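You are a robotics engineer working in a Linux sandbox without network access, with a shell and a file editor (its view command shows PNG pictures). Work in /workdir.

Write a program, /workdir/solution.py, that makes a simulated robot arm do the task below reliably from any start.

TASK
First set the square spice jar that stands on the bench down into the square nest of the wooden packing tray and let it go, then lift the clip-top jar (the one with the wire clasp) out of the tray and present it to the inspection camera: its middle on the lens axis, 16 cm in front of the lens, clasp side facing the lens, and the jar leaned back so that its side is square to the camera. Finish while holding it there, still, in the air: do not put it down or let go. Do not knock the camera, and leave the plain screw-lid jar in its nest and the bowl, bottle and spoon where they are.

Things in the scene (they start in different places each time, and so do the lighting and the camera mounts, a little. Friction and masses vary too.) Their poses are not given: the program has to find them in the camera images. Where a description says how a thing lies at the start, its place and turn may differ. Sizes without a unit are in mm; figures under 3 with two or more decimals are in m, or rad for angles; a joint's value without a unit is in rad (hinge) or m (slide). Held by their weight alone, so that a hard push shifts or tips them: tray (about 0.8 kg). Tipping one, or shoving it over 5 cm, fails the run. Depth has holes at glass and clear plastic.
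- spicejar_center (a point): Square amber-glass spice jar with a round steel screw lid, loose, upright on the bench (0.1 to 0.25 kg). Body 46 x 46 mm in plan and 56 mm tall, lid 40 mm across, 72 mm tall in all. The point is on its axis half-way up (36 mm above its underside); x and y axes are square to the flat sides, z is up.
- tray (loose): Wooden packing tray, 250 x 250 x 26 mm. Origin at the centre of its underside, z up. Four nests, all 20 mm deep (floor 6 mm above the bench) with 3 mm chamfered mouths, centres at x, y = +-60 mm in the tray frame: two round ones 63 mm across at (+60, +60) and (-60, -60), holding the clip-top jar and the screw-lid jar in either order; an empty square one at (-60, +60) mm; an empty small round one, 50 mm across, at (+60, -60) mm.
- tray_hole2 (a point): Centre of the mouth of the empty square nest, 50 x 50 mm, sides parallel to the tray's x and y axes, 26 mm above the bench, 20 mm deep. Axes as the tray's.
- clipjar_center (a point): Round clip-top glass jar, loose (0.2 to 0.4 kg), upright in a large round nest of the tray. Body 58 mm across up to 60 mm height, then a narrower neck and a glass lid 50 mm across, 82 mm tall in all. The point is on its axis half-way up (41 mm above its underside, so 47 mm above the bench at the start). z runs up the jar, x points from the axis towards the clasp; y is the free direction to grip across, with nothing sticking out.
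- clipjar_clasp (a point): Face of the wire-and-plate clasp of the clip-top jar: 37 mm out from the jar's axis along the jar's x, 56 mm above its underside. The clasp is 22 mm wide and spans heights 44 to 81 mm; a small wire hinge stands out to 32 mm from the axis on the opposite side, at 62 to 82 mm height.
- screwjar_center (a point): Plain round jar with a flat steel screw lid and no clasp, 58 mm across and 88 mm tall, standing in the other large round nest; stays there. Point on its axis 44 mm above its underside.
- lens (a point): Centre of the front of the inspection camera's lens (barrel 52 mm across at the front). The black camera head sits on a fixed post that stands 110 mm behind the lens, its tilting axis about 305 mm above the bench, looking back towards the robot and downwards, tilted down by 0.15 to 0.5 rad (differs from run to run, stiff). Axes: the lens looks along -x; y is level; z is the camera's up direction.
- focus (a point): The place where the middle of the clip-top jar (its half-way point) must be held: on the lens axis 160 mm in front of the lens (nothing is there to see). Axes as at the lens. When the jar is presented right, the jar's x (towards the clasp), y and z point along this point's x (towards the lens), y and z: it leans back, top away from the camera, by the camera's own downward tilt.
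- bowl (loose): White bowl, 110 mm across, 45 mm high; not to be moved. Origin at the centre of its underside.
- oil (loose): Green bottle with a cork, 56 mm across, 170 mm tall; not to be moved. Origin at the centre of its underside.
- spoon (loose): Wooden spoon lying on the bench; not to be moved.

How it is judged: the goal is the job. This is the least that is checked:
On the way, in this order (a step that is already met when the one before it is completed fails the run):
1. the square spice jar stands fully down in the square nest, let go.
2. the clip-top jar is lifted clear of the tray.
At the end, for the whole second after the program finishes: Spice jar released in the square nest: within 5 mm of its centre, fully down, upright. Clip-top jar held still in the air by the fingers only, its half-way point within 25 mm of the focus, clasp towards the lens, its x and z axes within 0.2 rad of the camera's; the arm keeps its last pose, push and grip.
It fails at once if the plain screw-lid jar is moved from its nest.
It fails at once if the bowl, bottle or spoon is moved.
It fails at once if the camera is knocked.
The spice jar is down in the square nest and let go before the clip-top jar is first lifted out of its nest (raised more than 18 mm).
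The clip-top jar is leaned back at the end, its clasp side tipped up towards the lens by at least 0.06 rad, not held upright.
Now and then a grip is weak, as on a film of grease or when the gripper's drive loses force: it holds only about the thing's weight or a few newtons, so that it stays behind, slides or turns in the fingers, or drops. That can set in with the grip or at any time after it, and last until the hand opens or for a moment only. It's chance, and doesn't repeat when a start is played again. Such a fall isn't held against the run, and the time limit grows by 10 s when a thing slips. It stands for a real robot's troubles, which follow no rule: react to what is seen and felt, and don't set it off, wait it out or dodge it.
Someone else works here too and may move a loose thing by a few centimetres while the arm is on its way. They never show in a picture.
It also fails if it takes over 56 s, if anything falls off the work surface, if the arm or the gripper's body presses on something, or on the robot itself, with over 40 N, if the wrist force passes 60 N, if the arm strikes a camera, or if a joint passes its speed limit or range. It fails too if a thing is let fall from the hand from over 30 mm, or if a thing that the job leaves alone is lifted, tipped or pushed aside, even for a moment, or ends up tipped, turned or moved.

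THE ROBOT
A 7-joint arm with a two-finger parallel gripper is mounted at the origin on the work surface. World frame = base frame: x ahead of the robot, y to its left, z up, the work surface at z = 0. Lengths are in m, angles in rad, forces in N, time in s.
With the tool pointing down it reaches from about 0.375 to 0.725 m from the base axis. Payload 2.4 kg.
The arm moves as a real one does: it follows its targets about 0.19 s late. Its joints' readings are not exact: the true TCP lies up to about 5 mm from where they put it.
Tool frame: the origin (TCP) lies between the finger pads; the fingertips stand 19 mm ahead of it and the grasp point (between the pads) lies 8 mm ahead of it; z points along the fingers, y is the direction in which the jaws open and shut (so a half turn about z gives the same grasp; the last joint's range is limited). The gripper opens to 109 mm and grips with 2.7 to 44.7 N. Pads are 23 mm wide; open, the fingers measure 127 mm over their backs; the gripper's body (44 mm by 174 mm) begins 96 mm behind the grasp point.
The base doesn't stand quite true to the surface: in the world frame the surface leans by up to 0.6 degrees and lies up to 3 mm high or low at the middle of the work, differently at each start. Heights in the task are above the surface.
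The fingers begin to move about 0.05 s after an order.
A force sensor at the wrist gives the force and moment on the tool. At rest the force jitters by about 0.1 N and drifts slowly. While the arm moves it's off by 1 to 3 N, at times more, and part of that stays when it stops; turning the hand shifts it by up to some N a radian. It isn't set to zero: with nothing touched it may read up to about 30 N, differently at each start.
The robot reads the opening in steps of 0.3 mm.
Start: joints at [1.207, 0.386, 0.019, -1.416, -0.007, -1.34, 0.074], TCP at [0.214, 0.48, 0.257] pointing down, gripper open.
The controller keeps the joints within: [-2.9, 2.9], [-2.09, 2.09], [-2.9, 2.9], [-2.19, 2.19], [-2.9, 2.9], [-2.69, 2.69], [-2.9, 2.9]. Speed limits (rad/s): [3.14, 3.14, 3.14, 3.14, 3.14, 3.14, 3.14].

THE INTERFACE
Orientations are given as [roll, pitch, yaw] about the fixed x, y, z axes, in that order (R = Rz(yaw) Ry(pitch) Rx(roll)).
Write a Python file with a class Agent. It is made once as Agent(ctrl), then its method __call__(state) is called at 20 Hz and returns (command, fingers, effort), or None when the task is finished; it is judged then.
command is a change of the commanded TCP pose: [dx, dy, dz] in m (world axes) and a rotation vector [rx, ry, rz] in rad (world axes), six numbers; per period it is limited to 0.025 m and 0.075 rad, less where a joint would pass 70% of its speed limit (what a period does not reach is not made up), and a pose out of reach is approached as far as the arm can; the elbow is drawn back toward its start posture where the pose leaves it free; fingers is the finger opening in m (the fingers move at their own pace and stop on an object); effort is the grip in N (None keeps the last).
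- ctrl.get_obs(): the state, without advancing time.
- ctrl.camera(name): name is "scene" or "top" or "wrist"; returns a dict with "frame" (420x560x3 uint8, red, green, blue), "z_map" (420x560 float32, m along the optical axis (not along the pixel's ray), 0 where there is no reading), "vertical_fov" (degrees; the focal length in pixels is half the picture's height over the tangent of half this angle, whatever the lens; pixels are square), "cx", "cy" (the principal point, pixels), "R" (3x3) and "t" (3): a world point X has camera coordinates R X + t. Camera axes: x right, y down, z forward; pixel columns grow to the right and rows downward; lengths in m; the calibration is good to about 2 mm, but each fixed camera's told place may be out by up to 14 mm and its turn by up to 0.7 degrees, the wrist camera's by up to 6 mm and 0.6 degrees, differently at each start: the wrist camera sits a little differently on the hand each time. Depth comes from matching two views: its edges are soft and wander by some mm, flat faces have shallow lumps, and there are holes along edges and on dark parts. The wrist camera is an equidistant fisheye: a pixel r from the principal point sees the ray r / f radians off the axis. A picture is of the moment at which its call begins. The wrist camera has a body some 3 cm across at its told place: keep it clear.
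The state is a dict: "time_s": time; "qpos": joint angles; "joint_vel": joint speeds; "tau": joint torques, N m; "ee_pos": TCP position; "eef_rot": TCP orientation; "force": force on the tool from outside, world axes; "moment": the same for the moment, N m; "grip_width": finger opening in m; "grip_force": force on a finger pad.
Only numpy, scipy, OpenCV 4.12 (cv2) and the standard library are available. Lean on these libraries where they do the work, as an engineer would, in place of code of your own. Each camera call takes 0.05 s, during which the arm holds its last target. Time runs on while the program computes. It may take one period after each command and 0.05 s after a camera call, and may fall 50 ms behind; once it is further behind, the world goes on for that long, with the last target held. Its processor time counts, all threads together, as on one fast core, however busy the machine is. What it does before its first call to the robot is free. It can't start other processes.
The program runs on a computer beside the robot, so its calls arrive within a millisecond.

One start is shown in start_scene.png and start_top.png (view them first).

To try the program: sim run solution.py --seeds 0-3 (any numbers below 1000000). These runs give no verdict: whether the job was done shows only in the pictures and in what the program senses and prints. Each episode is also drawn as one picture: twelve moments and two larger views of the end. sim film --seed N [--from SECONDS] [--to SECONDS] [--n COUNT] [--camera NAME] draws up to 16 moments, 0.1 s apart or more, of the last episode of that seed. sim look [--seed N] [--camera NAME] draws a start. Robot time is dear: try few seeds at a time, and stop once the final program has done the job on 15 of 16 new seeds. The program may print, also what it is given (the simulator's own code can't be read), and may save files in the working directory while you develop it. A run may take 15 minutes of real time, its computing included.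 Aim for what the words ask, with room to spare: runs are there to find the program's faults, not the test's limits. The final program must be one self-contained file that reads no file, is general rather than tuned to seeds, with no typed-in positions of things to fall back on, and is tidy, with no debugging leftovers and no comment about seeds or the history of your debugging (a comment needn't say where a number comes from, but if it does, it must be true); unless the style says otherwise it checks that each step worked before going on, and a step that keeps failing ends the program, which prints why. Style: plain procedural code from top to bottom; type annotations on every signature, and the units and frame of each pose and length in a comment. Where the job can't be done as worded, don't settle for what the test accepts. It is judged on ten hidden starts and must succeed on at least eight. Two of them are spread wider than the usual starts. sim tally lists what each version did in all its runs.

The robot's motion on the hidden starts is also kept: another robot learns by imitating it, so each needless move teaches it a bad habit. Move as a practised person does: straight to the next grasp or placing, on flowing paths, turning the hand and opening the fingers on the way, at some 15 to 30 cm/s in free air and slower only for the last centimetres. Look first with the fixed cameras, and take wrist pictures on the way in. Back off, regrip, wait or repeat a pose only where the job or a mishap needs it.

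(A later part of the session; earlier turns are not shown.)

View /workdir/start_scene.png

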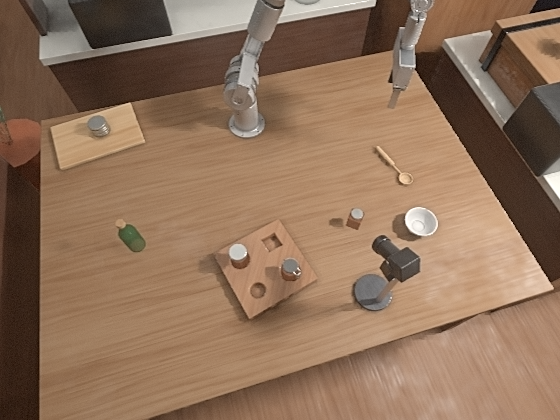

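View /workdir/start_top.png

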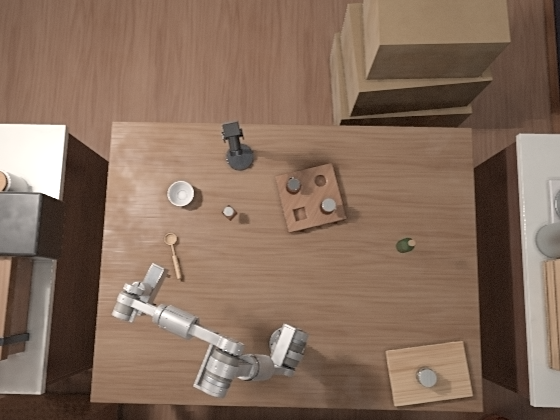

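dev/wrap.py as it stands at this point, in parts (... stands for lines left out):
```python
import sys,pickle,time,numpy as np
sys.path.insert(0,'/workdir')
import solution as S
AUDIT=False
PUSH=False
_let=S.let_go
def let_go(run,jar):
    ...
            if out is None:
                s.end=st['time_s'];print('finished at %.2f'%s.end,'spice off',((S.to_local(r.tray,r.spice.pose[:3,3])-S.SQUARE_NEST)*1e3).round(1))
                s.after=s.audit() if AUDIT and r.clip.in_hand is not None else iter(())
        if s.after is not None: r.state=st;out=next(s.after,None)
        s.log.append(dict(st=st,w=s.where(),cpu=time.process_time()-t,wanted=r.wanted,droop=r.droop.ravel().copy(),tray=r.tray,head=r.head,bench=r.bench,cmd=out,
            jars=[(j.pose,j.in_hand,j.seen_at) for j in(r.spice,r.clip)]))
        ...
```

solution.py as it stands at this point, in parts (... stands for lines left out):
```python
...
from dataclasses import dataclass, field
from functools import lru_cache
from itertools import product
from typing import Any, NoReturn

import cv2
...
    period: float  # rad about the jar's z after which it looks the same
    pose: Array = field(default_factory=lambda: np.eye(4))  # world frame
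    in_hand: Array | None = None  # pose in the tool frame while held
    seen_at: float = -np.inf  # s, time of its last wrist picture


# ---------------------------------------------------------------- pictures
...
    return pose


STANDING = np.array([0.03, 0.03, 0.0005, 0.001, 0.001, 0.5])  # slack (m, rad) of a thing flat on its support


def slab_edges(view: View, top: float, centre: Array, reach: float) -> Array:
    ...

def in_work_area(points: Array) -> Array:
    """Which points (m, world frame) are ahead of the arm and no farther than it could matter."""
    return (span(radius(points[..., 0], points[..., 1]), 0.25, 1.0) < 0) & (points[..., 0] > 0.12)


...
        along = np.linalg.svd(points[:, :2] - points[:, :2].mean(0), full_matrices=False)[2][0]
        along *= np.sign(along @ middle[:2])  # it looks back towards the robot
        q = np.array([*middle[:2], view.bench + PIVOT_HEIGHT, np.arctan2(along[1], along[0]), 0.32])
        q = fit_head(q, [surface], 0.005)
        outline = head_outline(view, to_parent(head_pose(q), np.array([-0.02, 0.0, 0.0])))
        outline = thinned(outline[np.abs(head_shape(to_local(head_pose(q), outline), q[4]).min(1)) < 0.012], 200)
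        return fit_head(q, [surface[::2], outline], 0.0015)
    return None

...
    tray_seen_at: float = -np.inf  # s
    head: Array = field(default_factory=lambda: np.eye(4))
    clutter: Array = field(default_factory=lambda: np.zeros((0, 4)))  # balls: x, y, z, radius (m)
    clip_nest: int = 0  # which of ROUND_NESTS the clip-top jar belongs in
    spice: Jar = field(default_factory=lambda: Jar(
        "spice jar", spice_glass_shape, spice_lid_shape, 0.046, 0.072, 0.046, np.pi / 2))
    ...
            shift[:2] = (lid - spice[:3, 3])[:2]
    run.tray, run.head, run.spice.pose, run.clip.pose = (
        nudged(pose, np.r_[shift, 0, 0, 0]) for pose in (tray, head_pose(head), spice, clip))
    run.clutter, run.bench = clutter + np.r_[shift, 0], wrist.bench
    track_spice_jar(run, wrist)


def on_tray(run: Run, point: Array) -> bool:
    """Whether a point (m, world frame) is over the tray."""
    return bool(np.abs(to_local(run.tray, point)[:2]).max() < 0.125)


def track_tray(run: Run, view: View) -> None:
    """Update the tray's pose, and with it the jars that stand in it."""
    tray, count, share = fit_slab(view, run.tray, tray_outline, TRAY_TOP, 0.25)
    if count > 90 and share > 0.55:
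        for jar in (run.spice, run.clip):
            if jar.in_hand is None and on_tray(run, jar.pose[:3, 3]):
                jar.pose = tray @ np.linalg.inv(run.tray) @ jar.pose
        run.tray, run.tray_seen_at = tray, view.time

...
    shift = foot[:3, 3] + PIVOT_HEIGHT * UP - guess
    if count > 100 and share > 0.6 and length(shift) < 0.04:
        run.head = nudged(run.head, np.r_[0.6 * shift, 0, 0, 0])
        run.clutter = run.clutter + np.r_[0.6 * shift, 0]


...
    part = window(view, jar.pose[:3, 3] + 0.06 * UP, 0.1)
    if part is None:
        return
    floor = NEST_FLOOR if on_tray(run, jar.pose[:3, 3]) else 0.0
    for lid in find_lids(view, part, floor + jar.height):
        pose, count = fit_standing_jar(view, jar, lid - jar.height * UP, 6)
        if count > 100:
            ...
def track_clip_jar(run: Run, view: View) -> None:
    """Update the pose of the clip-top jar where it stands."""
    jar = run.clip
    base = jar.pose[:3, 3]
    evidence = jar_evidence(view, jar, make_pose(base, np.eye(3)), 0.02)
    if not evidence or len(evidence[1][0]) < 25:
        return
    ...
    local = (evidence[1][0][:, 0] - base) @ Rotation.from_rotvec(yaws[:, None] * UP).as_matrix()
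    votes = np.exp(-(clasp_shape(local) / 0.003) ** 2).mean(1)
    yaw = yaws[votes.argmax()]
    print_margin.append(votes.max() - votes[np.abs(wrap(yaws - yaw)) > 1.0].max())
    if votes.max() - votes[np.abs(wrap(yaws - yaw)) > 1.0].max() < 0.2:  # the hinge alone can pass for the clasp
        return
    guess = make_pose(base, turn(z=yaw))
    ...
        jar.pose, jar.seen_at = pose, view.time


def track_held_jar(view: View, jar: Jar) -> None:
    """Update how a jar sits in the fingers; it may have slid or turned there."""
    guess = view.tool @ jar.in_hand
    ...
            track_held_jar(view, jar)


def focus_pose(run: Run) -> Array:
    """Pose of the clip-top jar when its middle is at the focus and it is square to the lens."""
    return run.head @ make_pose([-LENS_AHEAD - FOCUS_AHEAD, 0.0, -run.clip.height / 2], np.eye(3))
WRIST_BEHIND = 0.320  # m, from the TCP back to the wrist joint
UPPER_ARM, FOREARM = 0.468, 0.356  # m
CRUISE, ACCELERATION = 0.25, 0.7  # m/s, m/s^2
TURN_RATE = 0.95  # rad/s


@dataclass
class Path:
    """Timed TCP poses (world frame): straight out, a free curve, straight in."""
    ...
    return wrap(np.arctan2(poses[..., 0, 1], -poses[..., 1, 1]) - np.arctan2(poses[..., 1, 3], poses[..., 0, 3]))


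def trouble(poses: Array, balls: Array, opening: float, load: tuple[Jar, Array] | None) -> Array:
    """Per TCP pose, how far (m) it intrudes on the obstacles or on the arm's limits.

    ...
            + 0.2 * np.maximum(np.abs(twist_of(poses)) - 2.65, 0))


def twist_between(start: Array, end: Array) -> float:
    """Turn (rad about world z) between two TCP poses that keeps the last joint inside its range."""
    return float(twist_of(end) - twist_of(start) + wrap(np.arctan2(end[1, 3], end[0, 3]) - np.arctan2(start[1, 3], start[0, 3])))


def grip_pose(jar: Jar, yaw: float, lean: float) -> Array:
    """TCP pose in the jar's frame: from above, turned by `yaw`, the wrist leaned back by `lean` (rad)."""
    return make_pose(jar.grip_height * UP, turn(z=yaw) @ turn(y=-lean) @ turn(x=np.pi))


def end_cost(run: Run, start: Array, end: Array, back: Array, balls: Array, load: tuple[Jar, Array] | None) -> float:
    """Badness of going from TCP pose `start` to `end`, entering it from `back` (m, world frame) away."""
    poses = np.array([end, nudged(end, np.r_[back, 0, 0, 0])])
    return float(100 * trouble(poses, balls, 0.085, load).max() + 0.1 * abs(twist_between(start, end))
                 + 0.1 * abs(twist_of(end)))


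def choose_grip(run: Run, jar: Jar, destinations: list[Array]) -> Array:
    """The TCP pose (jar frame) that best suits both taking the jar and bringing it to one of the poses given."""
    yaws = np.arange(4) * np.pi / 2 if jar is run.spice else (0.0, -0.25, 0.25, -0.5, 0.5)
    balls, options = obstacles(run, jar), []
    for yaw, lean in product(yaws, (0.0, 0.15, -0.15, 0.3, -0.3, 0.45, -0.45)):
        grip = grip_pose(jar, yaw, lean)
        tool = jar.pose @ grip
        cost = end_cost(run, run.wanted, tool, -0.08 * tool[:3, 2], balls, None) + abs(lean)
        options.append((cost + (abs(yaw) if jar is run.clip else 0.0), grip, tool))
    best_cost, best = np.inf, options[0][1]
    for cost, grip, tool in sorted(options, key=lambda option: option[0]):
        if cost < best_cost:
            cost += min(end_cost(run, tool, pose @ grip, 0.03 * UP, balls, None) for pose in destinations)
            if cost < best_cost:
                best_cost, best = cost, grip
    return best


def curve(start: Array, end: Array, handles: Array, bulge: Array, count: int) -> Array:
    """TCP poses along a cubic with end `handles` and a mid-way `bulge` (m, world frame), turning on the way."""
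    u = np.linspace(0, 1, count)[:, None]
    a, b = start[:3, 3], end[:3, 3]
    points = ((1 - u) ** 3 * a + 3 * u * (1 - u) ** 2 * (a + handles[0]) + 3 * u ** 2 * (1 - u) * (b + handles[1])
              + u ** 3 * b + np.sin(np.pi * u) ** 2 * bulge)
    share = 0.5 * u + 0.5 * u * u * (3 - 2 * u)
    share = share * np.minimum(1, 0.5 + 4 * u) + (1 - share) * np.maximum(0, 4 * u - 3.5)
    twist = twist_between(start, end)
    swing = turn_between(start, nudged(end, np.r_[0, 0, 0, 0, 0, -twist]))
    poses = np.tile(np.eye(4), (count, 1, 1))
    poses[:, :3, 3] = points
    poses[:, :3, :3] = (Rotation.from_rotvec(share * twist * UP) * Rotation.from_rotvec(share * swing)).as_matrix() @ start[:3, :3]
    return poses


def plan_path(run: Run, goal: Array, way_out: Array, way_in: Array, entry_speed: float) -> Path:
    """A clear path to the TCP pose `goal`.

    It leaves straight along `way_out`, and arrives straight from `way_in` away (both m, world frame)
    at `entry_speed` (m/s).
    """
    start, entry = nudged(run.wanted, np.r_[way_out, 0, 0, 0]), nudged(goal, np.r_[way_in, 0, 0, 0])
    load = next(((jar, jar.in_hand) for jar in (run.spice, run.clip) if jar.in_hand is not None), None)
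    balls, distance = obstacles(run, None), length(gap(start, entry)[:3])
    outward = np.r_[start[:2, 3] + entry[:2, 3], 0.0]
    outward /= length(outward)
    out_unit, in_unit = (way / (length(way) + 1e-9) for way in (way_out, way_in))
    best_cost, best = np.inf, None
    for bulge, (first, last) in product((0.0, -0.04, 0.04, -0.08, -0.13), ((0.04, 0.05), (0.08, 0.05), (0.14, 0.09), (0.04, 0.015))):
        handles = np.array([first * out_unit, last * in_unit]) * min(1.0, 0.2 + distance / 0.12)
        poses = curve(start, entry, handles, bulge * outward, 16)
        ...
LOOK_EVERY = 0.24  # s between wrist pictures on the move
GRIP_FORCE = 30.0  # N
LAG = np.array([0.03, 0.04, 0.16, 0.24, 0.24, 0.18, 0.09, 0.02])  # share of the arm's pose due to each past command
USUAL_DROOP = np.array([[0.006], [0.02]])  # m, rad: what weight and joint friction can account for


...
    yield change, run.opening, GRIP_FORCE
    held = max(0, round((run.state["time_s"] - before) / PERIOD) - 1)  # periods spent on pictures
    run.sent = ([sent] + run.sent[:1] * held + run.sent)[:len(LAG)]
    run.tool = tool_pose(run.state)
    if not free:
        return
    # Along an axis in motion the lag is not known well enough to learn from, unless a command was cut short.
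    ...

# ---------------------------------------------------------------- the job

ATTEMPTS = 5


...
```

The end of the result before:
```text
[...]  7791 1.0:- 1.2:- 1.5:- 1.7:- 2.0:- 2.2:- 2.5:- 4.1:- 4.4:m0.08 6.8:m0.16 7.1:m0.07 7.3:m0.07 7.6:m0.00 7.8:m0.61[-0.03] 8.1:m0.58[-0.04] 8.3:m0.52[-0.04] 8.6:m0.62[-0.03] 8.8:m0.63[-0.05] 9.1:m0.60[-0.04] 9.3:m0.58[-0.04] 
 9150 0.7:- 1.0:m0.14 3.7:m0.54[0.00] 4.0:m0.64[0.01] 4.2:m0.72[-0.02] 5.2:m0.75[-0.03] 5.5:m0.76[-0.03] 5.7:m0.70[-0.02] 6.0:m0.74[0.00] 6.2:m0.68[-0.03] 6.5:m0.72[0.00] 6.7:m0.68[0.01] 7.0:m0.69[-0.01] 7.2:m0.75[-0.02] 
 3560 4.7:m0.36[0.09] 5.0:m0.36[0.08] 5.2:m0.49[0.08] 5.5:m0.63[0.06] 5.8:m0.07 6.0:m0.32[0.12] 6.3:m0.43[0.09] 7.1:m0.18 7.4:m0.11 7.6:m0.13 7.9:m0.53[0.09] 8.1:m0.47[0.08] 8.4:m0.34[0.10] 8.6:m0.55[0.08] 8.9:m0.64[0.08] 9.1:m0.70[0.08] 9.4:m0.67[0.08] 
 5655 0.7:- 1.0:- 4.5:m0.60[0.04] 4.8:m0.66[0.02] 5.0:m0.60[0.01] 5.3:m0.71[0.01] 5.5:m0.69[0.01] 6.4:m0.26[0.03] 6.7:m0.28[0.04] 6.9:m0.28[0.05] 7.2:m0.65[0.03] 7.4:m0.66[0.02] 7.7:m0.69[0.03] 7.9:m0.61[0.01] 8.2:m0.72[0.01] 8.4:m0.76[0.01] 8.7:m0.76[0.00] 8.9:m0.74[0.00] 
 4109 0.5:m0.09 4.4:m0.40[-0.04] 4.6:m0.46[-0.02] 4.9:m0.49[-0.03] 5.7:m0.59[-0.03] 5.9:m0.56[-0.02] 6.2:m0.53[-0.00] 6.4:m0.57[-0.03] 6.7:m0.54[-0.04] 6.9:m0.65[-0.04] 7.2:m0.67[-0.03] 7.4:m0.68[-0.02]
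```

```bash
cd /workdir; python3 - <<'E'
s=open('solution.py').read()
def rep(a,b,n=1):
    global s
    assert s.count(a)>=1,a
    s=s.replace(a,b)
def cut(a,b,new):
    global s
    i=s.index(a);j=s.index(b,i);s=s[:i]+new+s[j:]
rep("    print_margin.append(votes.max() - votes[np.abs(wrap(yaws - yaw)) > 1.0].max())\n","")
rep("from typing import Any, NoReturn","from typing import Any")
rep("0.25, 1.0) < 0) & (points","0.25, 1.05) < 0) & (points")
rep("    seen_at: float = -np.inf  # s, time of its last wrist picture\n","    askew: bool = False  # neither held nor standing upright\n    seen_at: float = -np.inf  # s, time of its last wrist picture\n")
rep('''def wrap(''','''def tilt_of(pose: Array) -> float:
    """Angle (rad) between the pose's z axis and the vertical, up or down."""
    return float(np.arccos(min(1.0, abs(pose[2, 2]))))


def shifted(pose: Array, shift: Array) -> Array:
    """The pose moved by `shift` (m, parent axes)."""
    return make_pose(pose[:3, 3] + shift, pose[:3, :3])


def wrap(''')
rep("STANDING = np.array([0.03, 0.03, 0.0005, 0.001, 0.001, 0.5])  # slack (m, rad) of a thing flat on its support",
"STANDING = np.array([0.03, 0.03, 0.0005, 0.001, 0.001, 0.5])  # slack (m, rad) of a thing flat on its support\nLOOSE = np.array([0.01, 0.01, 0.01, 0.1, 0.1, 0.1])  # slack (m, rad) of a jar in any other position")
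rep('''        q = fit_head(q, [surface], 0.005)
''','''        q = fit_head(q, [surface], 0.005)
        if np.median(np.abs(head_shape(to_local(head_pose(q), surface), q[4]))) > 0.004:
            continue
''')
rep("    clip_nest: int = 0","    scene_shift: Array = field(default_factory=lambda: np.zeros(3))  # m, from the scene camera's reading to the arm's\n    forces: list[Array] = field(default_factory=list)  # N, the last periods' wrist readings, newest first\n    clip_nest: int = 0")
rep("    run.clutter, run.bench = clutter + np.r_[shift, 0], wrist.bench","    run.clutter, run.bench, run.scene_shift = clutter + np.r_[shift, 0], wrist.bench, shift")
rep("        run.clutter = run.clutter + np.r_[0.6 * shift, 0]","        run.clutter, run.scene_shift = run.clutter + np.r_[0.6 * shift, 0], run.scene_shift + 0.6 * shift")
cut("def on_tray(","def track_tray",'''def off_tray(run: Run, points: Array) -> Array:
    """How far (m) points (m, world frame) are outside the tray in plan; negative over it."""
    return np.abs(to_local(run.tray, points)[..., :2]).max(-1) - 0.125


def support_height(run: Run, base: Array) -> float:
    """Height (m above the bench) at which a jar with its underside near `base` (m, world frame) can stand."""
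    if off_tray(run, base) > 0:
        return 0.0
    return NEST_FLOOR if base[2] - run.tray[2, 3] < 0.016 else TRAY_TOP


''')
rep("on_tray(run, jar.pose[:3, 3]):\n                jar.pose = tray","off_tray(run, jar.pose[:3, 3]) < 0:\n                jar.pose = tray")
rep('''    floor = NEST_FLOOR if on_tray(run, jar.pose[:3, 3]) else 0.0
    for lid in find_lids(view, part, floor + jar.height):''','''    for lid in find_lids(view, part, support_height(run, jar.pose[:3, 3]) + jar.height):''')
rep("    base = jar.pose[:3, 3]\n    evidence = jar_evidence(view, jar, make_pose","    base = np.r_[jar.pose[:2, 3], view.bench + support_height(run, jar.pose[:3, 3])]\n    evidence = jar_evidence(view, jar, make_pose")
cut("def track_held_jar","def focus_pose",'''def refit_jar(view: View, jar: Jar, guess: Array) -> tuple[Array, float, float]:
    """Pose of a jar in any position near `guess`, with the numbers of outline rays and metal points that agree."""
    evidence = jar_evidence(view, jar, guess, 0.015)
    pose = fit_pose(guess, evidence, LOOSE, (0.006, 0.004, 0.003, 0.002, 0.0015, 0.0015))
    return pose, agreement(pose, evidence[:1], 0.002), agreement(pose, evidence[1:], 0.002)


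def track_held_jar(view: View, jar: Jar) -> None:
    """Update how a jar sits in the fingers; it may have slid or turned there."""
    guess = view.tool @ jar.in_hand
    evidence = jar_evidence(view, jar, guess, 0.03)
    guess = max((shifted(guess, -slide * UP) for slide in (0.0, -0.006, 0.006, 0.012, 0.018, 0.025)),
                key=lambda option: agreement(option, evidence, 0.003))
    pose = fit_pose(guess, evidence, LOOSE, (0.006, 0.004, 0.003, 0.002, 0.0015, 0.0015))
    if agreement(pose, evidence[1:], 0.002) > 40:
        jar.pose, jar.in_hand, jar.seen_at = pose, np.linalg.inv(view.tool) @ pose, view.time


def track_askew_jar(view: View, jar: Jar) -> None:
    """Update the pose of a jar that leans or lies."""
    pose, outline, _ = refit_jar(view, jar, jar.pose)
    if outline > 30:
        jar.pose, jar.seen_at = pose, view.time


def look(run: Run) -> View:
    """Take a wrist picture and update whatever it shows."""
    state = run.ctrl.get_obs()
    view = make_view(run.ctrl.camera("wrist"), state, run.mount_error)
    run.looked_at, run.bench = view.time, view.bench
    track_tray(run, view)
    track_post(run, view)
    for jar, track_standing in ((run.spice, track_spice_jar), (run.clip, track_clip_jar)):
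        if jar.in_hand is not None:
            track_held_jar(view, jar)
        elif jar.askew:
            track_askew_jar(view, jar)
        else:
            track_standing(run, view)
    return view


def stray_glass(run: Run, view: View, jar: Jar) -> list[Array]:
    """Rays (world frame) through the patches of glass that the other jars and the bottle do not account for."""
    glass = holes_in(view, np.s_[:, :])
    others = (nest_pose(run, ROUND_NESTS[1 - run.clip_nest], 0.0), (run.clip if jar is run.spice else run.spice).pose)
    for centre in (*(to_parent(pose, z * UP) for pose in others for z in (0.03, 0.06)), *run.clutter[:, :3]):
        if part := window(view, centre, 0.025):
            glass[part] = False
    least = int(0.0005 * (view.lens[0] / length(view.eye[:3, 3] - jar.pose[:3, 3])) ** 2)  # 5 cm^2, in pixels
    return [view.eye[:3, :3] @ pixel_rays(view.lens)[blob].mean(0) for blob in blobs(glass, least)[:8]]


def resting_poses(run: Run, view: View, jar: Jar, ray: Array) -> list[list[Array]]:
    """Groups of poses, standing or lying, in which a jar could rest with its middle on a ray (world frame)."""
    origin, groups = view.eye[:3, 3], []
    standing = [turn(z=jar.period * k / 8) for k in range(8)]
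    lying = [turn(z=k * np.pi / 8) @ turn(y=np.pi / 2) @ turn(z=roll)
             for k in range(16) for roll in np.arange(0, jar.period - 0.1, np.pi / 2)]
    for floor, (rotations, rise) in product((0.0, NEST_FLOOR, TRAY_TOP), ((standing, 0.035), (lying, jar.width / 2))):
        middle = origin + ray * (view.bench + floor + rise - origin[2]) / ray[2]
        outside = off_tray(run, middle)
        if outside > -0.02 if floor == 0 else outside < 0.02 and (floor == TRAY_TOP or rotations is standing):
            groups.append([make_pose(middle - 0.035 * rotation[:, 2], rotation) for rotation in rotations])
    return groups


def find_fallen_jar(run: Run, view: View, jar: Jar) -> bool:
    """Search a wrist picture for a jar that may now stand, lean or lie anywhere; updates the jar if it is found."""
    best, best_count = None, 90.0
    for ray in stray_glass(run, view, jar)[:3]:
        for group in resting_poses(run, view, jar, ray):
            evidence = jar_evidence(view, jar, group[0], 0.06)
            for guess in sorted(group, key=lambda option: -agreement(option, evidence, 0.007))[:4]:
                pose, outline, metal = refit_jar(view, jar, refit_jar(view, jar, guess)[0])
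                if outline > 30 and 2 * outline + metal > best_count:
                    best, best_count = pose, 2 * outline + metal
    if best is None:
        return False
    jar.askew = bool(best[2, 2] < np.cos(0.1))
    jar.pose, jar.seen_at = best if jar.askew else make_pose(best[:3, 3], turn(z=heading(best))), view.time
    return True


''')
cut("def trouble(","    to_wrist",'''def trouble(run: Run, poses: Array, balls: Array, opening: float, load: Jar | None = None) -> Array:
    """Per TCP pose, how far (m) the hand, `opening` (m) wide, or its load intrudes on obstacles or the arm's limits."""
    local = (balls[None, :, :3] - poses[:, None, :3, 3]) @ poses[:, :3, :3]
    distance = hand_shape(local, opening)
    if load is not None:
        p = to_local(load.in_hand, local)
        around_load = common(radius(p[..., 0], p[..., 1]) - 0.034, span(p[..., 2], 0.0, load.height))
        distance = np.minimum(distance, around_load)
    intrusion = np.maximum(balls[:, 3] - distance, 0).max(1)
    # Fingertips, palm corners, camera and wrist (m, tool frame), each with the height that it needs.
    low = np.array([[0.0, opening / 2, 0.012, 0.008], [0.0, -opening / 2, 0.012, 0.008], [0.0, 0.087, -0.09, 0.035],
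                    [0.0, -0.087, -0.09, 0.035], [0.082, 0.0175, -0.162, 0.04], [0.0, 0.0, -0.345, 0.09]])
    spots = low[:, :3] @ poses[:, :3, :3].transpose(0, 2, 1) + poses[:, None, :3, 3]
    floor = run.bench + TRAY_TOP * (off_tray(run, spots) < 0.01)
    intrusion += np.maximum(floor + low[:, 3] - spots[..., 2], 0).max(1)
''')
cut("def twist_between","def curve(",'''def twist_between(start: Array, end: Array) -> float:
    """Turn (rad about world z) between two TCP poses that keeps the last joint inside its range."""
    swing = np.arctan2(end[1, 3], end[0, 3]) - np.arctan2(start[1, 3], start[0, 3])
    return float(twist_of(end) - twist_of(start) + wrap(swing))


def toppled(jar: Jar) -> bool:
    """Whether a jar is nearer to lying than to standing."""
    return bool(jar.pose[2, 2] < np.cos(0.8))


def grip_options(jar: Jar) -> list[tuple[Array, float]]:
    """TCP poses (jar frame) that grip the jar across its body, each with a cost for not being square to the clasp."""
    yaws, leans = np.arange(4) * np.pi / 2, (0.0, 0.15, -0.15, 0.3, -0.3, 0.45, -0.45)  # rad, jar frame
    height, back, is_round = jar.grip_height, 0.0, jar.period > np.pi  # m up the jar, m off its axis
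    if toppled(jar):
        leans, height, back = (0.7, -0.7, 0.95, -0.95, 1.2, -1.2), 0.028, 0.008
        if is_round:
            yaws = np.arctan2(jar.pose[2, 1], jar.pose[2, 0]) + np.array([0.0, np.pi])
    elif is_round:
        yaws = (0.0, -0.25, 0.25, -0.5, 0.5)
    rotations = [(turn(z=yaw) @ turn(y=-lean) @ turn(x=np.pi), yaw) for yaw, lean in product(yaws, leans)]
    return [(make_pose(height * UP - back * rotation[:, 2], rotation), abs(yaw) * (is_round and not toppled(jar)))
            for rotation, yaw in rotations]


def end_cost(run: Run, start: Array, end: Array, back: Array, balls: Array) -> float:
    """Badness of going from TCP pose `start` to `end`, entering it from `back` (m, world frame) away."""
    intrusion = trouble(run, np.array([end, shifted(end, back)]), balls, 0.085).max()
    return float(100 * intrusion + 0.1 * abs(twist_between(start, end)) + 0.1 * abs(twist_of(end)))


def choose_grip(run: Run, jar: Jar, destinations: list[Array]) -> Array:
    """The TCP pose (jar frame) that best suits both taking the jar and bringing it to one of the poses given."""
    balls, options = obstacles(run, jar), []
    for grip, cost in grip_options(jar):
        tool = jar.pose @ grip
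        options.append((cost + tilt_of(tool) + end_cost(run, run.wanted, tool, -0.08 * tool[:3, 2], balls), grip))
    best_cost, best = np.inf, options[0][1]
    for cost, grip in sorted(options, key=lambda option: option[0]):
        if cost < best_cost:
            cost += min(end_cost(run, jar.pose @ grip, pose @ grip, 0.03 * UP, balls) for pose in destinations)
            if cost < best_cost:
                best_cost, best = cost, grip
    return best


def choose_seat(run: Run, jar: Jar, seats: list[Array]) -> int:
    """Index of the pose, among `seats`, that the held jar is most easily brought to."""
    grip, balls = np.linalg.inv(jar.in_hand), obstacles(run, jar)
    return int(np.argmin([end_cost(run, run.wanted, seat @ grip, 0.03 * UP, balls) for seat in seats]))


def free_spot(run: Run, jar: Jar, room: float) -> Array:
    """The nearest point (m, world frame) on the bench, in easy reach, with `room` (m) around it to stand the jar."""
    offsets = np.array([[x, y, 0.0] for x, y in product(np.linspace(-0.3, 0.3, 31), repeat=2)])
    spots, balls = np.r_[jar.pose[:2, 3], run.bench] + offsets, obstacles(run, jar)
    nearest_ball = (np.linalg.norm(spots[:, None, :2] - balls[:, :2], axis=2) - balls[:, 3]).min(1)
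    lack = np.max([room - nearest_ball, room - off_tray(run, spots), 0.15 - spots[:, 0],
                   span(radius(spots[:, 0], spots[:, 1]), 0.38 + room, 0.68)], axis=0)
    return spots[np.argmin(np.linalg.norm(offsets, axis=1) + 100 * np.maximum(lack, 0))]


''')
rep("    load = next(((jar, jar.in_hand) for jar in (run.spice, run.clip) if jar.in_hand is not None), None)","    load = next((jar for jar in (run.spice, run.clip) if jar.in_hand is not None), None)")
cut("    for bulge, (first, last) in product(","        if cost < best_cost:\n            best_cost, best = cost, (handles",'''    for bulge, (first, last) in product(BULGES, HANDLES):
        handles = np.array([first * out_unit, last * in_unit]) * min(1.0, 0.2 + distance / 0.12)
        poses = curve(start, entry, handles, bulge * outward, 16)
        intrusion = trouble(run, poses, balls, load.width if load else run.opening, load)
        if load is not None:  # the jar's underside must clear the tray
            under = (poses @ load.in_hand)[:, :3, 3]
            room = common(off_tray(run, under) - 0.04, under[:, 2] - run.tray[2, 3] - TRAY_TOP)
            intrusion += np.maximum(0.007 - room, 0)
        cost = (np.linalg.norm(np.diff(poses[:, :3, 3], axis=0), axis=1).sum() + 20 * intrusion.max()
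                + 20 * intrusion.mean() + (0.08 if last < 0.04 else 0.0))
''')
rep("TURN_RATE = 0.95  # rad/s\n","TURN_RATE = 0.95  # rad/s\nBULGES = (0.0, -0.04, 0.04, -0.08, -0.13)  # m, detours away from the base tried for a free curve\nHANDLES = ((0.04, 0.05), (0.08, 0.05), (0.14, 0.09), (0.04, 0.015))  # m, how long it keeps to the ways out and in\n")
rep("    poses[:, :3, :3] = (Rotation.from_rotvec(share * twist * UP) * Rotation.from_rotvec(share * swing)).as_matrix() @ start[:3, :3]",
"    turns = Rotation.from_rotvec(share * twist * UP) * Rotation.from_rotvec(share * swing)\n    poses[:, :3, :3] = turns.as_matrix() @ start[:3, :3]")
rep("    run.tool = tool_pose(run.state)\n","    run.tool, run.forces = tool_pose(run.state), [run.state[\"force\"], *run.forces[:11]]\n")
rep("[[0.006], [0.02]]","[[0.007], [0.02]]")
cut("ATTEMPTS = 5","class Agent",'''ATTEMPTS = 8  # tries at each step before giving up


def square_seats(run: Run) -> list[Array]:
    """The spice jar's four poses in the square nest."""
    return [nest_pose(run, SQUARE_NEST, k * np.pi / 2) for k in range(4)]


def packed(run: Run) -> bool:
    """Whether the spice jar was last seen let go and fully down in the square nest."""
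    off = to_local(run.tray, run.spice.pose[:3, 3]) - SQUARE_NEST
    return run.spice.in_hand is None and not run.spice.askew and length(off[:2]) < 0.007 and abs(off[2]) < 0.004


def way_up(run: Run) -> Array:
    """The move (m, world frame) that takes the empty fingers clear of any jar between or beside them."""
    tops = [jar.pose[2, 3] + jar.height + 0.025 for jar in (run.spice, run.clip)
            if length((jar.pose[:3, 3] - run.wanted[:3, 3])[:2]) < 0.09]
    rise = max(tops, default=0.0) - run.wanted[2, 3]
    return capped(run.wanted[:3, 2] / run.wanted[2, 2] * rise, 0.08) if rise > 0.002 else np.zeros(3)


def lift_out(run: Run, jar: Jar) -> Array:
    """The move (m, world frame) that takes a held jar off the bench or out of its nest."""
    if toppled(jar):
        return 0.06 * UP
    base = (run.wanted @ jar.in_hand)[:3, 3]
    rise = run.bench + (TRAY_TOP + 0.008 if off_tray(run, base) < 0.05 else 0.01) - base[2]
    return rise * UP if rise > 0.002 else np.zeros(3)


def grip_trouble(run: Run, jar: Jar, first: Array | None) -> str:
    """Says "dropped", or "slipped" if the grip is failing or the jar has left `first` (pose, tool frame), else ""."""
    if run.state["grip_width"] < jar.width - 0.018:
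        return "dropped"
    if first is None:
        return ""
    middle = make_pose(jar.grip_height * UP, np.eye(3))
    change = gap(first @ middle, jar.in_hand @ middle)
    felt = run.state["grip_force"] < 0.6 * GRIP_FORCE or run.state["grip_width"] < jar.width - 0.004
    seen = length(change[:3]) > 0.006 or length(change[3:]) > 0.2 or run.looked_at - jar.seen_at > 0.6
    return "slipped" if felt or seen else ""


def let_go(run: Run, jar: Jar) -> Steps:
    """Open the fingers and wait until they are off the jar."""
    if jar.in_hand is not None:
        jar.pose, jar.in_hand = run.tool @ jar.in_hand, None
    run.opening = run.clip.width + 0.03
    for _ in range(20):
        if run.state["grip_width"] > jar.width + 0.008:
            return
        yield from step(run, run.wanted, False)
    raise JobFailed("the fingers do not open")


def take(run: Run, jar: Jar, destinations: list[Array]) -> Steps:
    """Reach for a jar and grip it so that it can go to one of the poses given; returns "" or the problem."""
    def alarm() -> str:
        """What has gone wrong on the way, if anything."""
        if jar is run.clip and not packed(run):
            return "spice jar out of place"
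        jolt = length(run.forces[0] - np.median(run.forces, axis=0)) if len(run.forces) > 6 else 0.0  # N
        return "bumped" if jolt > 12 else ""

    grip = choose_grip(run, jar, destinations)  # TCP pose, jar frame
    goal = jar.pose @ grip
    run.opening, run.forces = jar.width + 0.03, []
    way_out, way_in = way_up(run), -goal[:3, 2] * (jar.height - jar.grip_height + 0.03)  # m, world frame
    off = gap(run.wanted, goal)
    if length(off[:2]) < 0.01 and abs(off[2]) < 0.05 and length(off[3:]) < 0.2:  # the fingers are around it already
        way_out = way_in = np.zeros(3)
    path = plan_path(run, goal, way_out, way_in, 0.13)
    problem = yield from follow(run, path, lambda: jar.pose @ grip, lambda: jar.seen_at, alarm)
    if problem == "bumped":
        yield from stop_short(run, 0.01 * UP)
    if problem:
        return problem

    yield from step(run, run.wanted)
    run.opening = jar.width - 0.025
    widths = []  # m
    while len(widths) < 20 and not (len(widths) > 3 and widths[-2] - widths[-1] < 0.0005):
        yield from step(run, run.wanted, len(widths) < 3)
        widths.append(run.state["grip_width"])
    if abs(widths[-1] - jar.width) > 0.004:
        yield from let_go(run, jar)
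        return "missed"
    jar.in_hand, jar.askew = np.linalg.inv(run.tool) @ jar.pose, False
    look(run)
    return ""


def set_down(run: Run, jar: Jar, seat: Callable[[], Array], watch_slip: bool) -> Steps:
    """Carry the held jar to the pose `seat()`, feel it down and let go; returns "" or the problem."""
    def goal() -> Array:
        """The TCP pose that seats the jar."""
        return seat() @ np.linalg.inv(jar.in_hand)

    def above() -> float:
        """How far (m) the jar is above its seat."""
        return float((run.tool @ jar.in_hand)[2, 3] - seat()[2, 3])

    def pressing() -> float:
        """How hard (N) the jar is pushed up, compared with free air."""
        return float(run.state["force"][2] - np.median(hanging[-8:]))

    def alarm() -> str:
        """What has gone wrong on the way, if anything."""
        if above() > depth + 0.004 or len(hanging) < 8:
            hanging.append(run.state["force"][2])
        if pressing() > 7 and run.wanted[2, 3] < run.tool[2, 3] and length(gap(run.tool, goal())[:2]) < 0.02:
            return "blocked" if above() > 0.004 else "down"
        return grip_trouble(run, jar, first)

    nested = off_tray(run, seat()[:3, 3]) < 0
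    depth = TRAY_TOP - NEST_FLOOR if nested else 0.0  # m, from the first possible touch down to the seat
    first, hanging = jar.in_hand if watch_slip else None, [run.state["force"][2]]
    way_out, way_in = lift_out(run, jar), (depth + 0.024) * UP  # m, world frame
    off = gap(goal(), run.wanted)
    if not watch_slip and length(off[:2]) < 0.004 and off[2] < way_in[2] and length(off[3:]) < 0.1:
        way_out, way_in = np.zeros(3), max(off[2], 0.001) * UP  # it has barely left the seat
    path = plan_path(run, goal(), way_out, way_in, 0.06)
    problem = yield from follow(run, path, goal, lambda: run.tray_seen_at if nested else run.looked_at, alarm,
                                depth if nested else None)
    if problem == "blocked":
        yield from stop_short(run, 0.004 * UP)
    if problem not in ("", "down"):
        return problem
    for tick in range(14):
        if above() < 0.001 or pressing() > 3:
            break
        yield from step(run, shifted(run.wanted, -0.0004 * (tick > 4) * UP), False)
    look(run)
    if abs(above()) > 0.004:
        return "blocked"
    run.wanted = make_pose([*run.wanted[:2, 3], run.tool[2, 3]], run.wanted[:3, :3])
    yield from let_go(run, jar)
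    return ""


def put_back(run: Run, jar: Jar) -> Steps:
    """Stand a slipping jar in its nest or on the bench, whichever is nearer; returns "" or the problem."""
    yield from stop_short(run, np.zeros(3))
    look(run)
    jar.pose = run.tool @ jar.in_hand
    spot = free_spot(run, jar, 0.04)  # m, world frame
    nest, yaw = ROUND_NESTS[run.clip_nest], heading(jar.pose) - heading(run.tray)  # m, rad, tray frame
    if jar is run.spice:
        nest, yaw = SQUARE_NEST, round(yaw / jar.period) * jar.period
    on_bench = make_pose(spot, turn(z=heading(jar.pose)))
    to_nest = length(gap(jar.pose, nest_pose(run, nest, yaw))[:2]) < length(gap(jar.pose, on_bench)[:2]) + 0.04
    for _ in range(3):
        problem = yield from set_down(run, jar, lambda: nest_pose(run, nest, yaw) if to_nest else on_bench, False)
        if problem in ("", "dropped"):
            break
    return problem


def hover_over(run: Run, place: Array) -> Steps:
    """Bring the wrist camera above a place (m, world frame) on the bench, as near as is safe."""
    azimuth, balls = np.arctan2(place[1], place[0]), obstacles(run, None)
    rotation, reach = turn(z=azimuth) @ turn(x=np.pi), np.clip(length(place[:2]) - 0.03, 0.42, 0.68)
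    options = np.array([make_pose(rotation[:, 0] * (reach - back) + (run.bench + 0.17) * UP, rotation)
                        for back in (0.0, 0.04, 0.08, 0.12, 0.16)])
    goal = options[np.argmin(trouble(run, options, balls, run.opening))]
    path = plan_path(run, goal, way_up(run), np.zeros(3), CRUISE)
    yield from follow(run, path, lambda: goal, lambda: np.inf, lambda: "")
    for _ in range(4):
        yield from step(run, run.wanted)


def find_again(run: Run, jar: Jar) -> Steps:
    """Find a jar that is not where it was: look from here, from above, then wherever the scene camera sees glass."""
    if find_fallen_jar(run, look(run), jar):
        return
    yield from hover_over(run, jar.pose[:3, 3])
    if find_fallen_jar(run, look(run), jar):
        return
    scene = make_view(run.ctrl.camera("scene"), run.state, None)
    scene.eye = shifted(scene.eye, run.scene_shift)
    places = [scene.eye[:3, 3] + ray * (run.bench + 0.03 - scene.eye[2, 3]) / ray[2]
              for ray in stray_glass(run, scene, jar)]
    for place in sorted(filter(in_work_area, places), key=lambda place: length(place - jar.pose[:3, 3]))[:2]:
        yield from hover_over(run, place)
        if find_fallen_jar(run, look(run), jar):
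            return
    raise JobFailed(f"the {jar.name} cannot be found")


def recover(run: Run, jar: Jar, problem: str) -> Steps:
    """After a problem with a jar, get it to where it can be gripped anew, and know its pose."""
    print(f"{run.state['time_s']:.1f} s, {jar.name}: {problem}")
    if problem == "slipped":
        problem = yield from put_back(run, jar)
    if problem == "dropped":
        yield from stop_short(run, np.zeros(3))
        yield from let_go(run, jar)
        for _ in range(8):  # it may still be bouncing
            yield from step(run, run.wanted)
    if problem in ("dropped", "missed", "bumped", "not seen") and jar.in_hand is None:
        yield from find_again(run, jar)


def stand_up(run: Run, jar: Jar) -> Steps:
    """Take a lying jar and stand it on the bench; returns "" or the problem."""
    spot = free_spot(run, jar, 0.1)  # m, world frame
    seats = [make_pose(spot, turn(z=k * np.pi / 6)) for k in range(12)]
    if problem := (yield from take(run, jar, seats)):
        return problem
    seat = seats[choose_seat(run, jar, seats)]
    for _ in range(3):
        problem = yield from set_down(run, jar, lambda: seat, False)
        if problem in ("", "dropped"):
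            return problem
    raise JobFailed(f"the {jar.name} cannot be stood up: {problem}")


def get_hold(run: Run, jar: Jar, destinations: list[Array]) -> Steps:
    """Have the jar in the fingers, gripped so that it can go to one of the poses given; returns "" or the problem."""
    if jar.in_hand is not None:
        return ""
    if toppled(jar) and (problem := (yield from stand_up(run, jar))):
        return problem
    return (yield from take(run, jar, destinations))


def pack_spice_jar(run: Run) -> Steps:
    """Bring the spice jar from wherever it is into the square nest and let it go."""
    jar = run.spice
    for _ in range(ATTEMPTS):
        problem = yield from get_hold(run, jar, square_seats(run))
        if not problem:
            quarter = choose_seat(run, jar, square_seats(run))
            problem = yield from set_down(run, jar, lambda: square_seats(run)[quarter], True)
        if problem:
            yield from recover(run, jar, problem)
        if packed(run):
            return
    raise JobFailed(f"the spice jar would not go into its nest: {problem or 'not seated'}")


def present(run: Run) -> Steps:
    """Carry the held clip-top jar to the focus and see it come to rest there; returns "" or the problem."""
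    def goal() -> Array:
        """The TCP pose that puts the jar at the focus."""
        return focus_pose(run) @ np.linalg.inv(jar.in_hand)

    jar, first = run.clip, run.clip.in_hand
    path = plan_path(run, goal(), lift_out(run, jar), np.zeros(3), CRUISE)
    if problem := (yield from follow(run, path, goal, lambda: jar.seen_at, lambda: grip_trouble(run, jar, first))):
        return problem
    for tick in range(30):
        before = run.tool
        yield from step(run, run.wanted, tick < 3)
        if problem := grip_trouble(run, jar, first):
            return problem
        if tick >= 7 and length(gap(before, run.tool)[:3]) < 0.0003:
            break
    look(run)
    middle = make_pose(jar.height / 2 * UP, np.eye(3))  # jar frame
    off = gap(run.tool @ jar.in_hand @ middle, focus_pose(run) @ middle)
    return grip_trouble(run, jar, first) or ("off the focus" if length(off[:3]) > 0.008 or length(off[3:]) > 0.08 else "")


def do_job(run: Run) -> Steps:
    """The whole job, from the first look to the jar held at the focus."""
    survey(run)
    for _ in range(ATTEMPTS):
        if not packed(run) and run.clip.in_hand is None:
            yield from pack_spice_jar(run)
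        problem = (yield from get_hold(run, run.clip, [focus_pose(run)])) or (yield from present(run))
        if not problem:
            return
        yield from recover(run, run.clip, problem)
    raise JobFailed(f"the clip-top jar could not be presented: {problem}")


''')
import re
s=re.sub(r"nudged\(([\w.]+), np\.r_\[([^\[\]]+), 0, 0, 0\]\)",lambda m:"shifted(%s, %s)"%(m.group(1),m.group(2)),s)
open('solution.py','w').write(s)
E
grep -n "np.r_\[.*0, 0" solution.py; grep -n "shifted(" solution.py | head -30; awk 'length>120{print FILENAME": "FNR}' solution.py; python3 -m pyflakes solution.py 2>&1 | head
python3 - <<'E'
s=open('/workdir/dev/wrap.py').read()
a=s.index("PUSH=False");b=s.index("class Spy")
s=s[:a]+s[b:]
s=s.replace("AUDIT=False","import json\nCFG=json.load(open('/workdir/dev/cfg.json'));AUDIT=CFG.get('audit')")
s=s.replace("        if s.after is not None: r.state","""        d=CFG.get('drop')
        if d and out is not None:
            j=getattr(r,d['jar'])
            if not hasattr(s,'t0') and j.in_hand is not None: s.t0=st['time_s']
            if hasattr(s,'t0') and not hasattr(s,'done') and st['time_s']>s.t0+d['after']:
                if st['time_s']<s.t0+d['after']+d['for']: out=(out[0],j.width+.012,out[2]) if d['how']=='open' else (out[0],out[1],2.7)
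                else: s.done=1
        if s.after is not None: r.state""")
open('/workdir/dev/wrap.py','w').write(s)
E
echo '{"audit":1}' > dev/cfg.json; sim run dev/wrap.py --seeds 10-13
```

```text
479:        turns = [nudged(pose, np.r_[0, 0, 0, 0, 0, k * np.pi / 2]) for k in range(4)]
1017:    swing = turn_between(start, nudged(end, np.r_[0, 0, 0, 0, 0, -twist]))
91:def shifted(pose: Array, shift: Array) -> Array:
417:        other = fit_pose(shifted(guess, shift), evidence, STANDING, (0.01, 0.007, 0.004, 0.002, 0.002))
699:        shifted(pose, shift) for pose in (tray, head_pose(head), spice, clip))
733:        run.head = shifted(run.head, 0.6 * shift)
786:    guess = max((shifted(guess, -slide * UP) for slide in (0.0, -0.006, 0.006, 0.012, 0.018, 0.025)),
973:    intrusion = trouble(run, np.array([end, shifted(end, back)]), balls, 0.085).max()
1031:    start, entry = shifted(run.wanted, way_out), shifted(goal, way_in)
1053:    leaving = [shifted(run.wanted, share * way_out) for share in np.arange(8) / 8 if way_out.any()]
1054:    entering = [shifted(goal, share * way_in) for share in np.arange(11, -1, -1) / 12 if way_in.any()]
1160:    wanted = shifted(run.tool, back)
1299:        yield from step(run, shifted(run.wanted, -0.0004 * (tick > 4) * UP), False)
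1347:    scene.eye = shifted(scene.eye, run.scene_shift)
solution.py: 1429
seed 10: ran (18.12 s, 0.12 s of it while the program computed)
  peaks (forces smoothed over 0.04 s; joint_speed as a share of its limit): {'wrist_N': 9.87, 'joint_speed': 0.45}
  printed:
    3.2 s, spice jar: slipped
    8.6 s, spice jar: blocked
    finished at 15.22 spice off [-0.4  0.1  0. ]
    AUDIT n 5817 err mm [ 0.9 -8.2 -1.2] rad [0.009 0.003 0.025] own [-0.1 -3.6 -1.2 -1.9  3.9  6.6]
    log 3422
seed 11: ran (13.62 s, 0.12 s of it while the program computed)
  peaks (forces smoothed over 0.04 s; joint_speed as a share of its limit): {'wrist_N': 12.76, 'joint_speed': 0.4}
  printed:
    finished at 10.72 spice off [-0.7  0.1  0.2]
    AUDIT n 4852 err mm [ 4.6 -0.6 -0.6] rad [ 0.004 -0.017  0.002] own [ 2.8  0.8  2.   7.  -9.2  1.2]
    log 7888
seed 12: ran (16.97 s, 0.12 s of it while the program computed)
  peaks (forces smoothed over 0.04 s; joint_speed as a share of its limit): {'wrist_N': 7.95, 'joint_speed': 0.62}
  printed:
    8.9 s, clip-top jar: slipped
    finished at 14.07 spice off [-1.6 -0.3  0.1]
    AUDIT n 5075 err mm [0.9 1.8 0.1] rad [-0.005  0.005 -0.015] own [ 0.9 -0.8 -1.6  3.1 -3.5  3.9]
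    log 1378
seed 13: ran (14.57 s, 0.22 s of it while the program computed)
  peaks (forces smoothed over 0.04 s; joint_speed as a share of its limit): {'wrist_N': 13.47, 'joint_speed': 0.38}; upsets: ['spicejar was moved 32 mm at 0.8 s']
  printed:
    finished at 11.57 spice off [-0.9 -0.5  0.2]
    AUDIT n 5111 err mm [ 0.1 -2.4 -0.8] rad [0.003 0.012 0.007] own [ 0.2 -1.1 -1.5 -0.3 -0.4  1. ]
    log 7769
seed 10 drawn, picture: /workdir/pics/film_31_10.png
seed 11 drawn, picture: /workdir/pics/film_31_11.png
seed 12 drawn, picture: /workdir/pics/film_31_12.png
seed 13 drawn, picture: /workdir/pics/film_31_13.png
4 run
```

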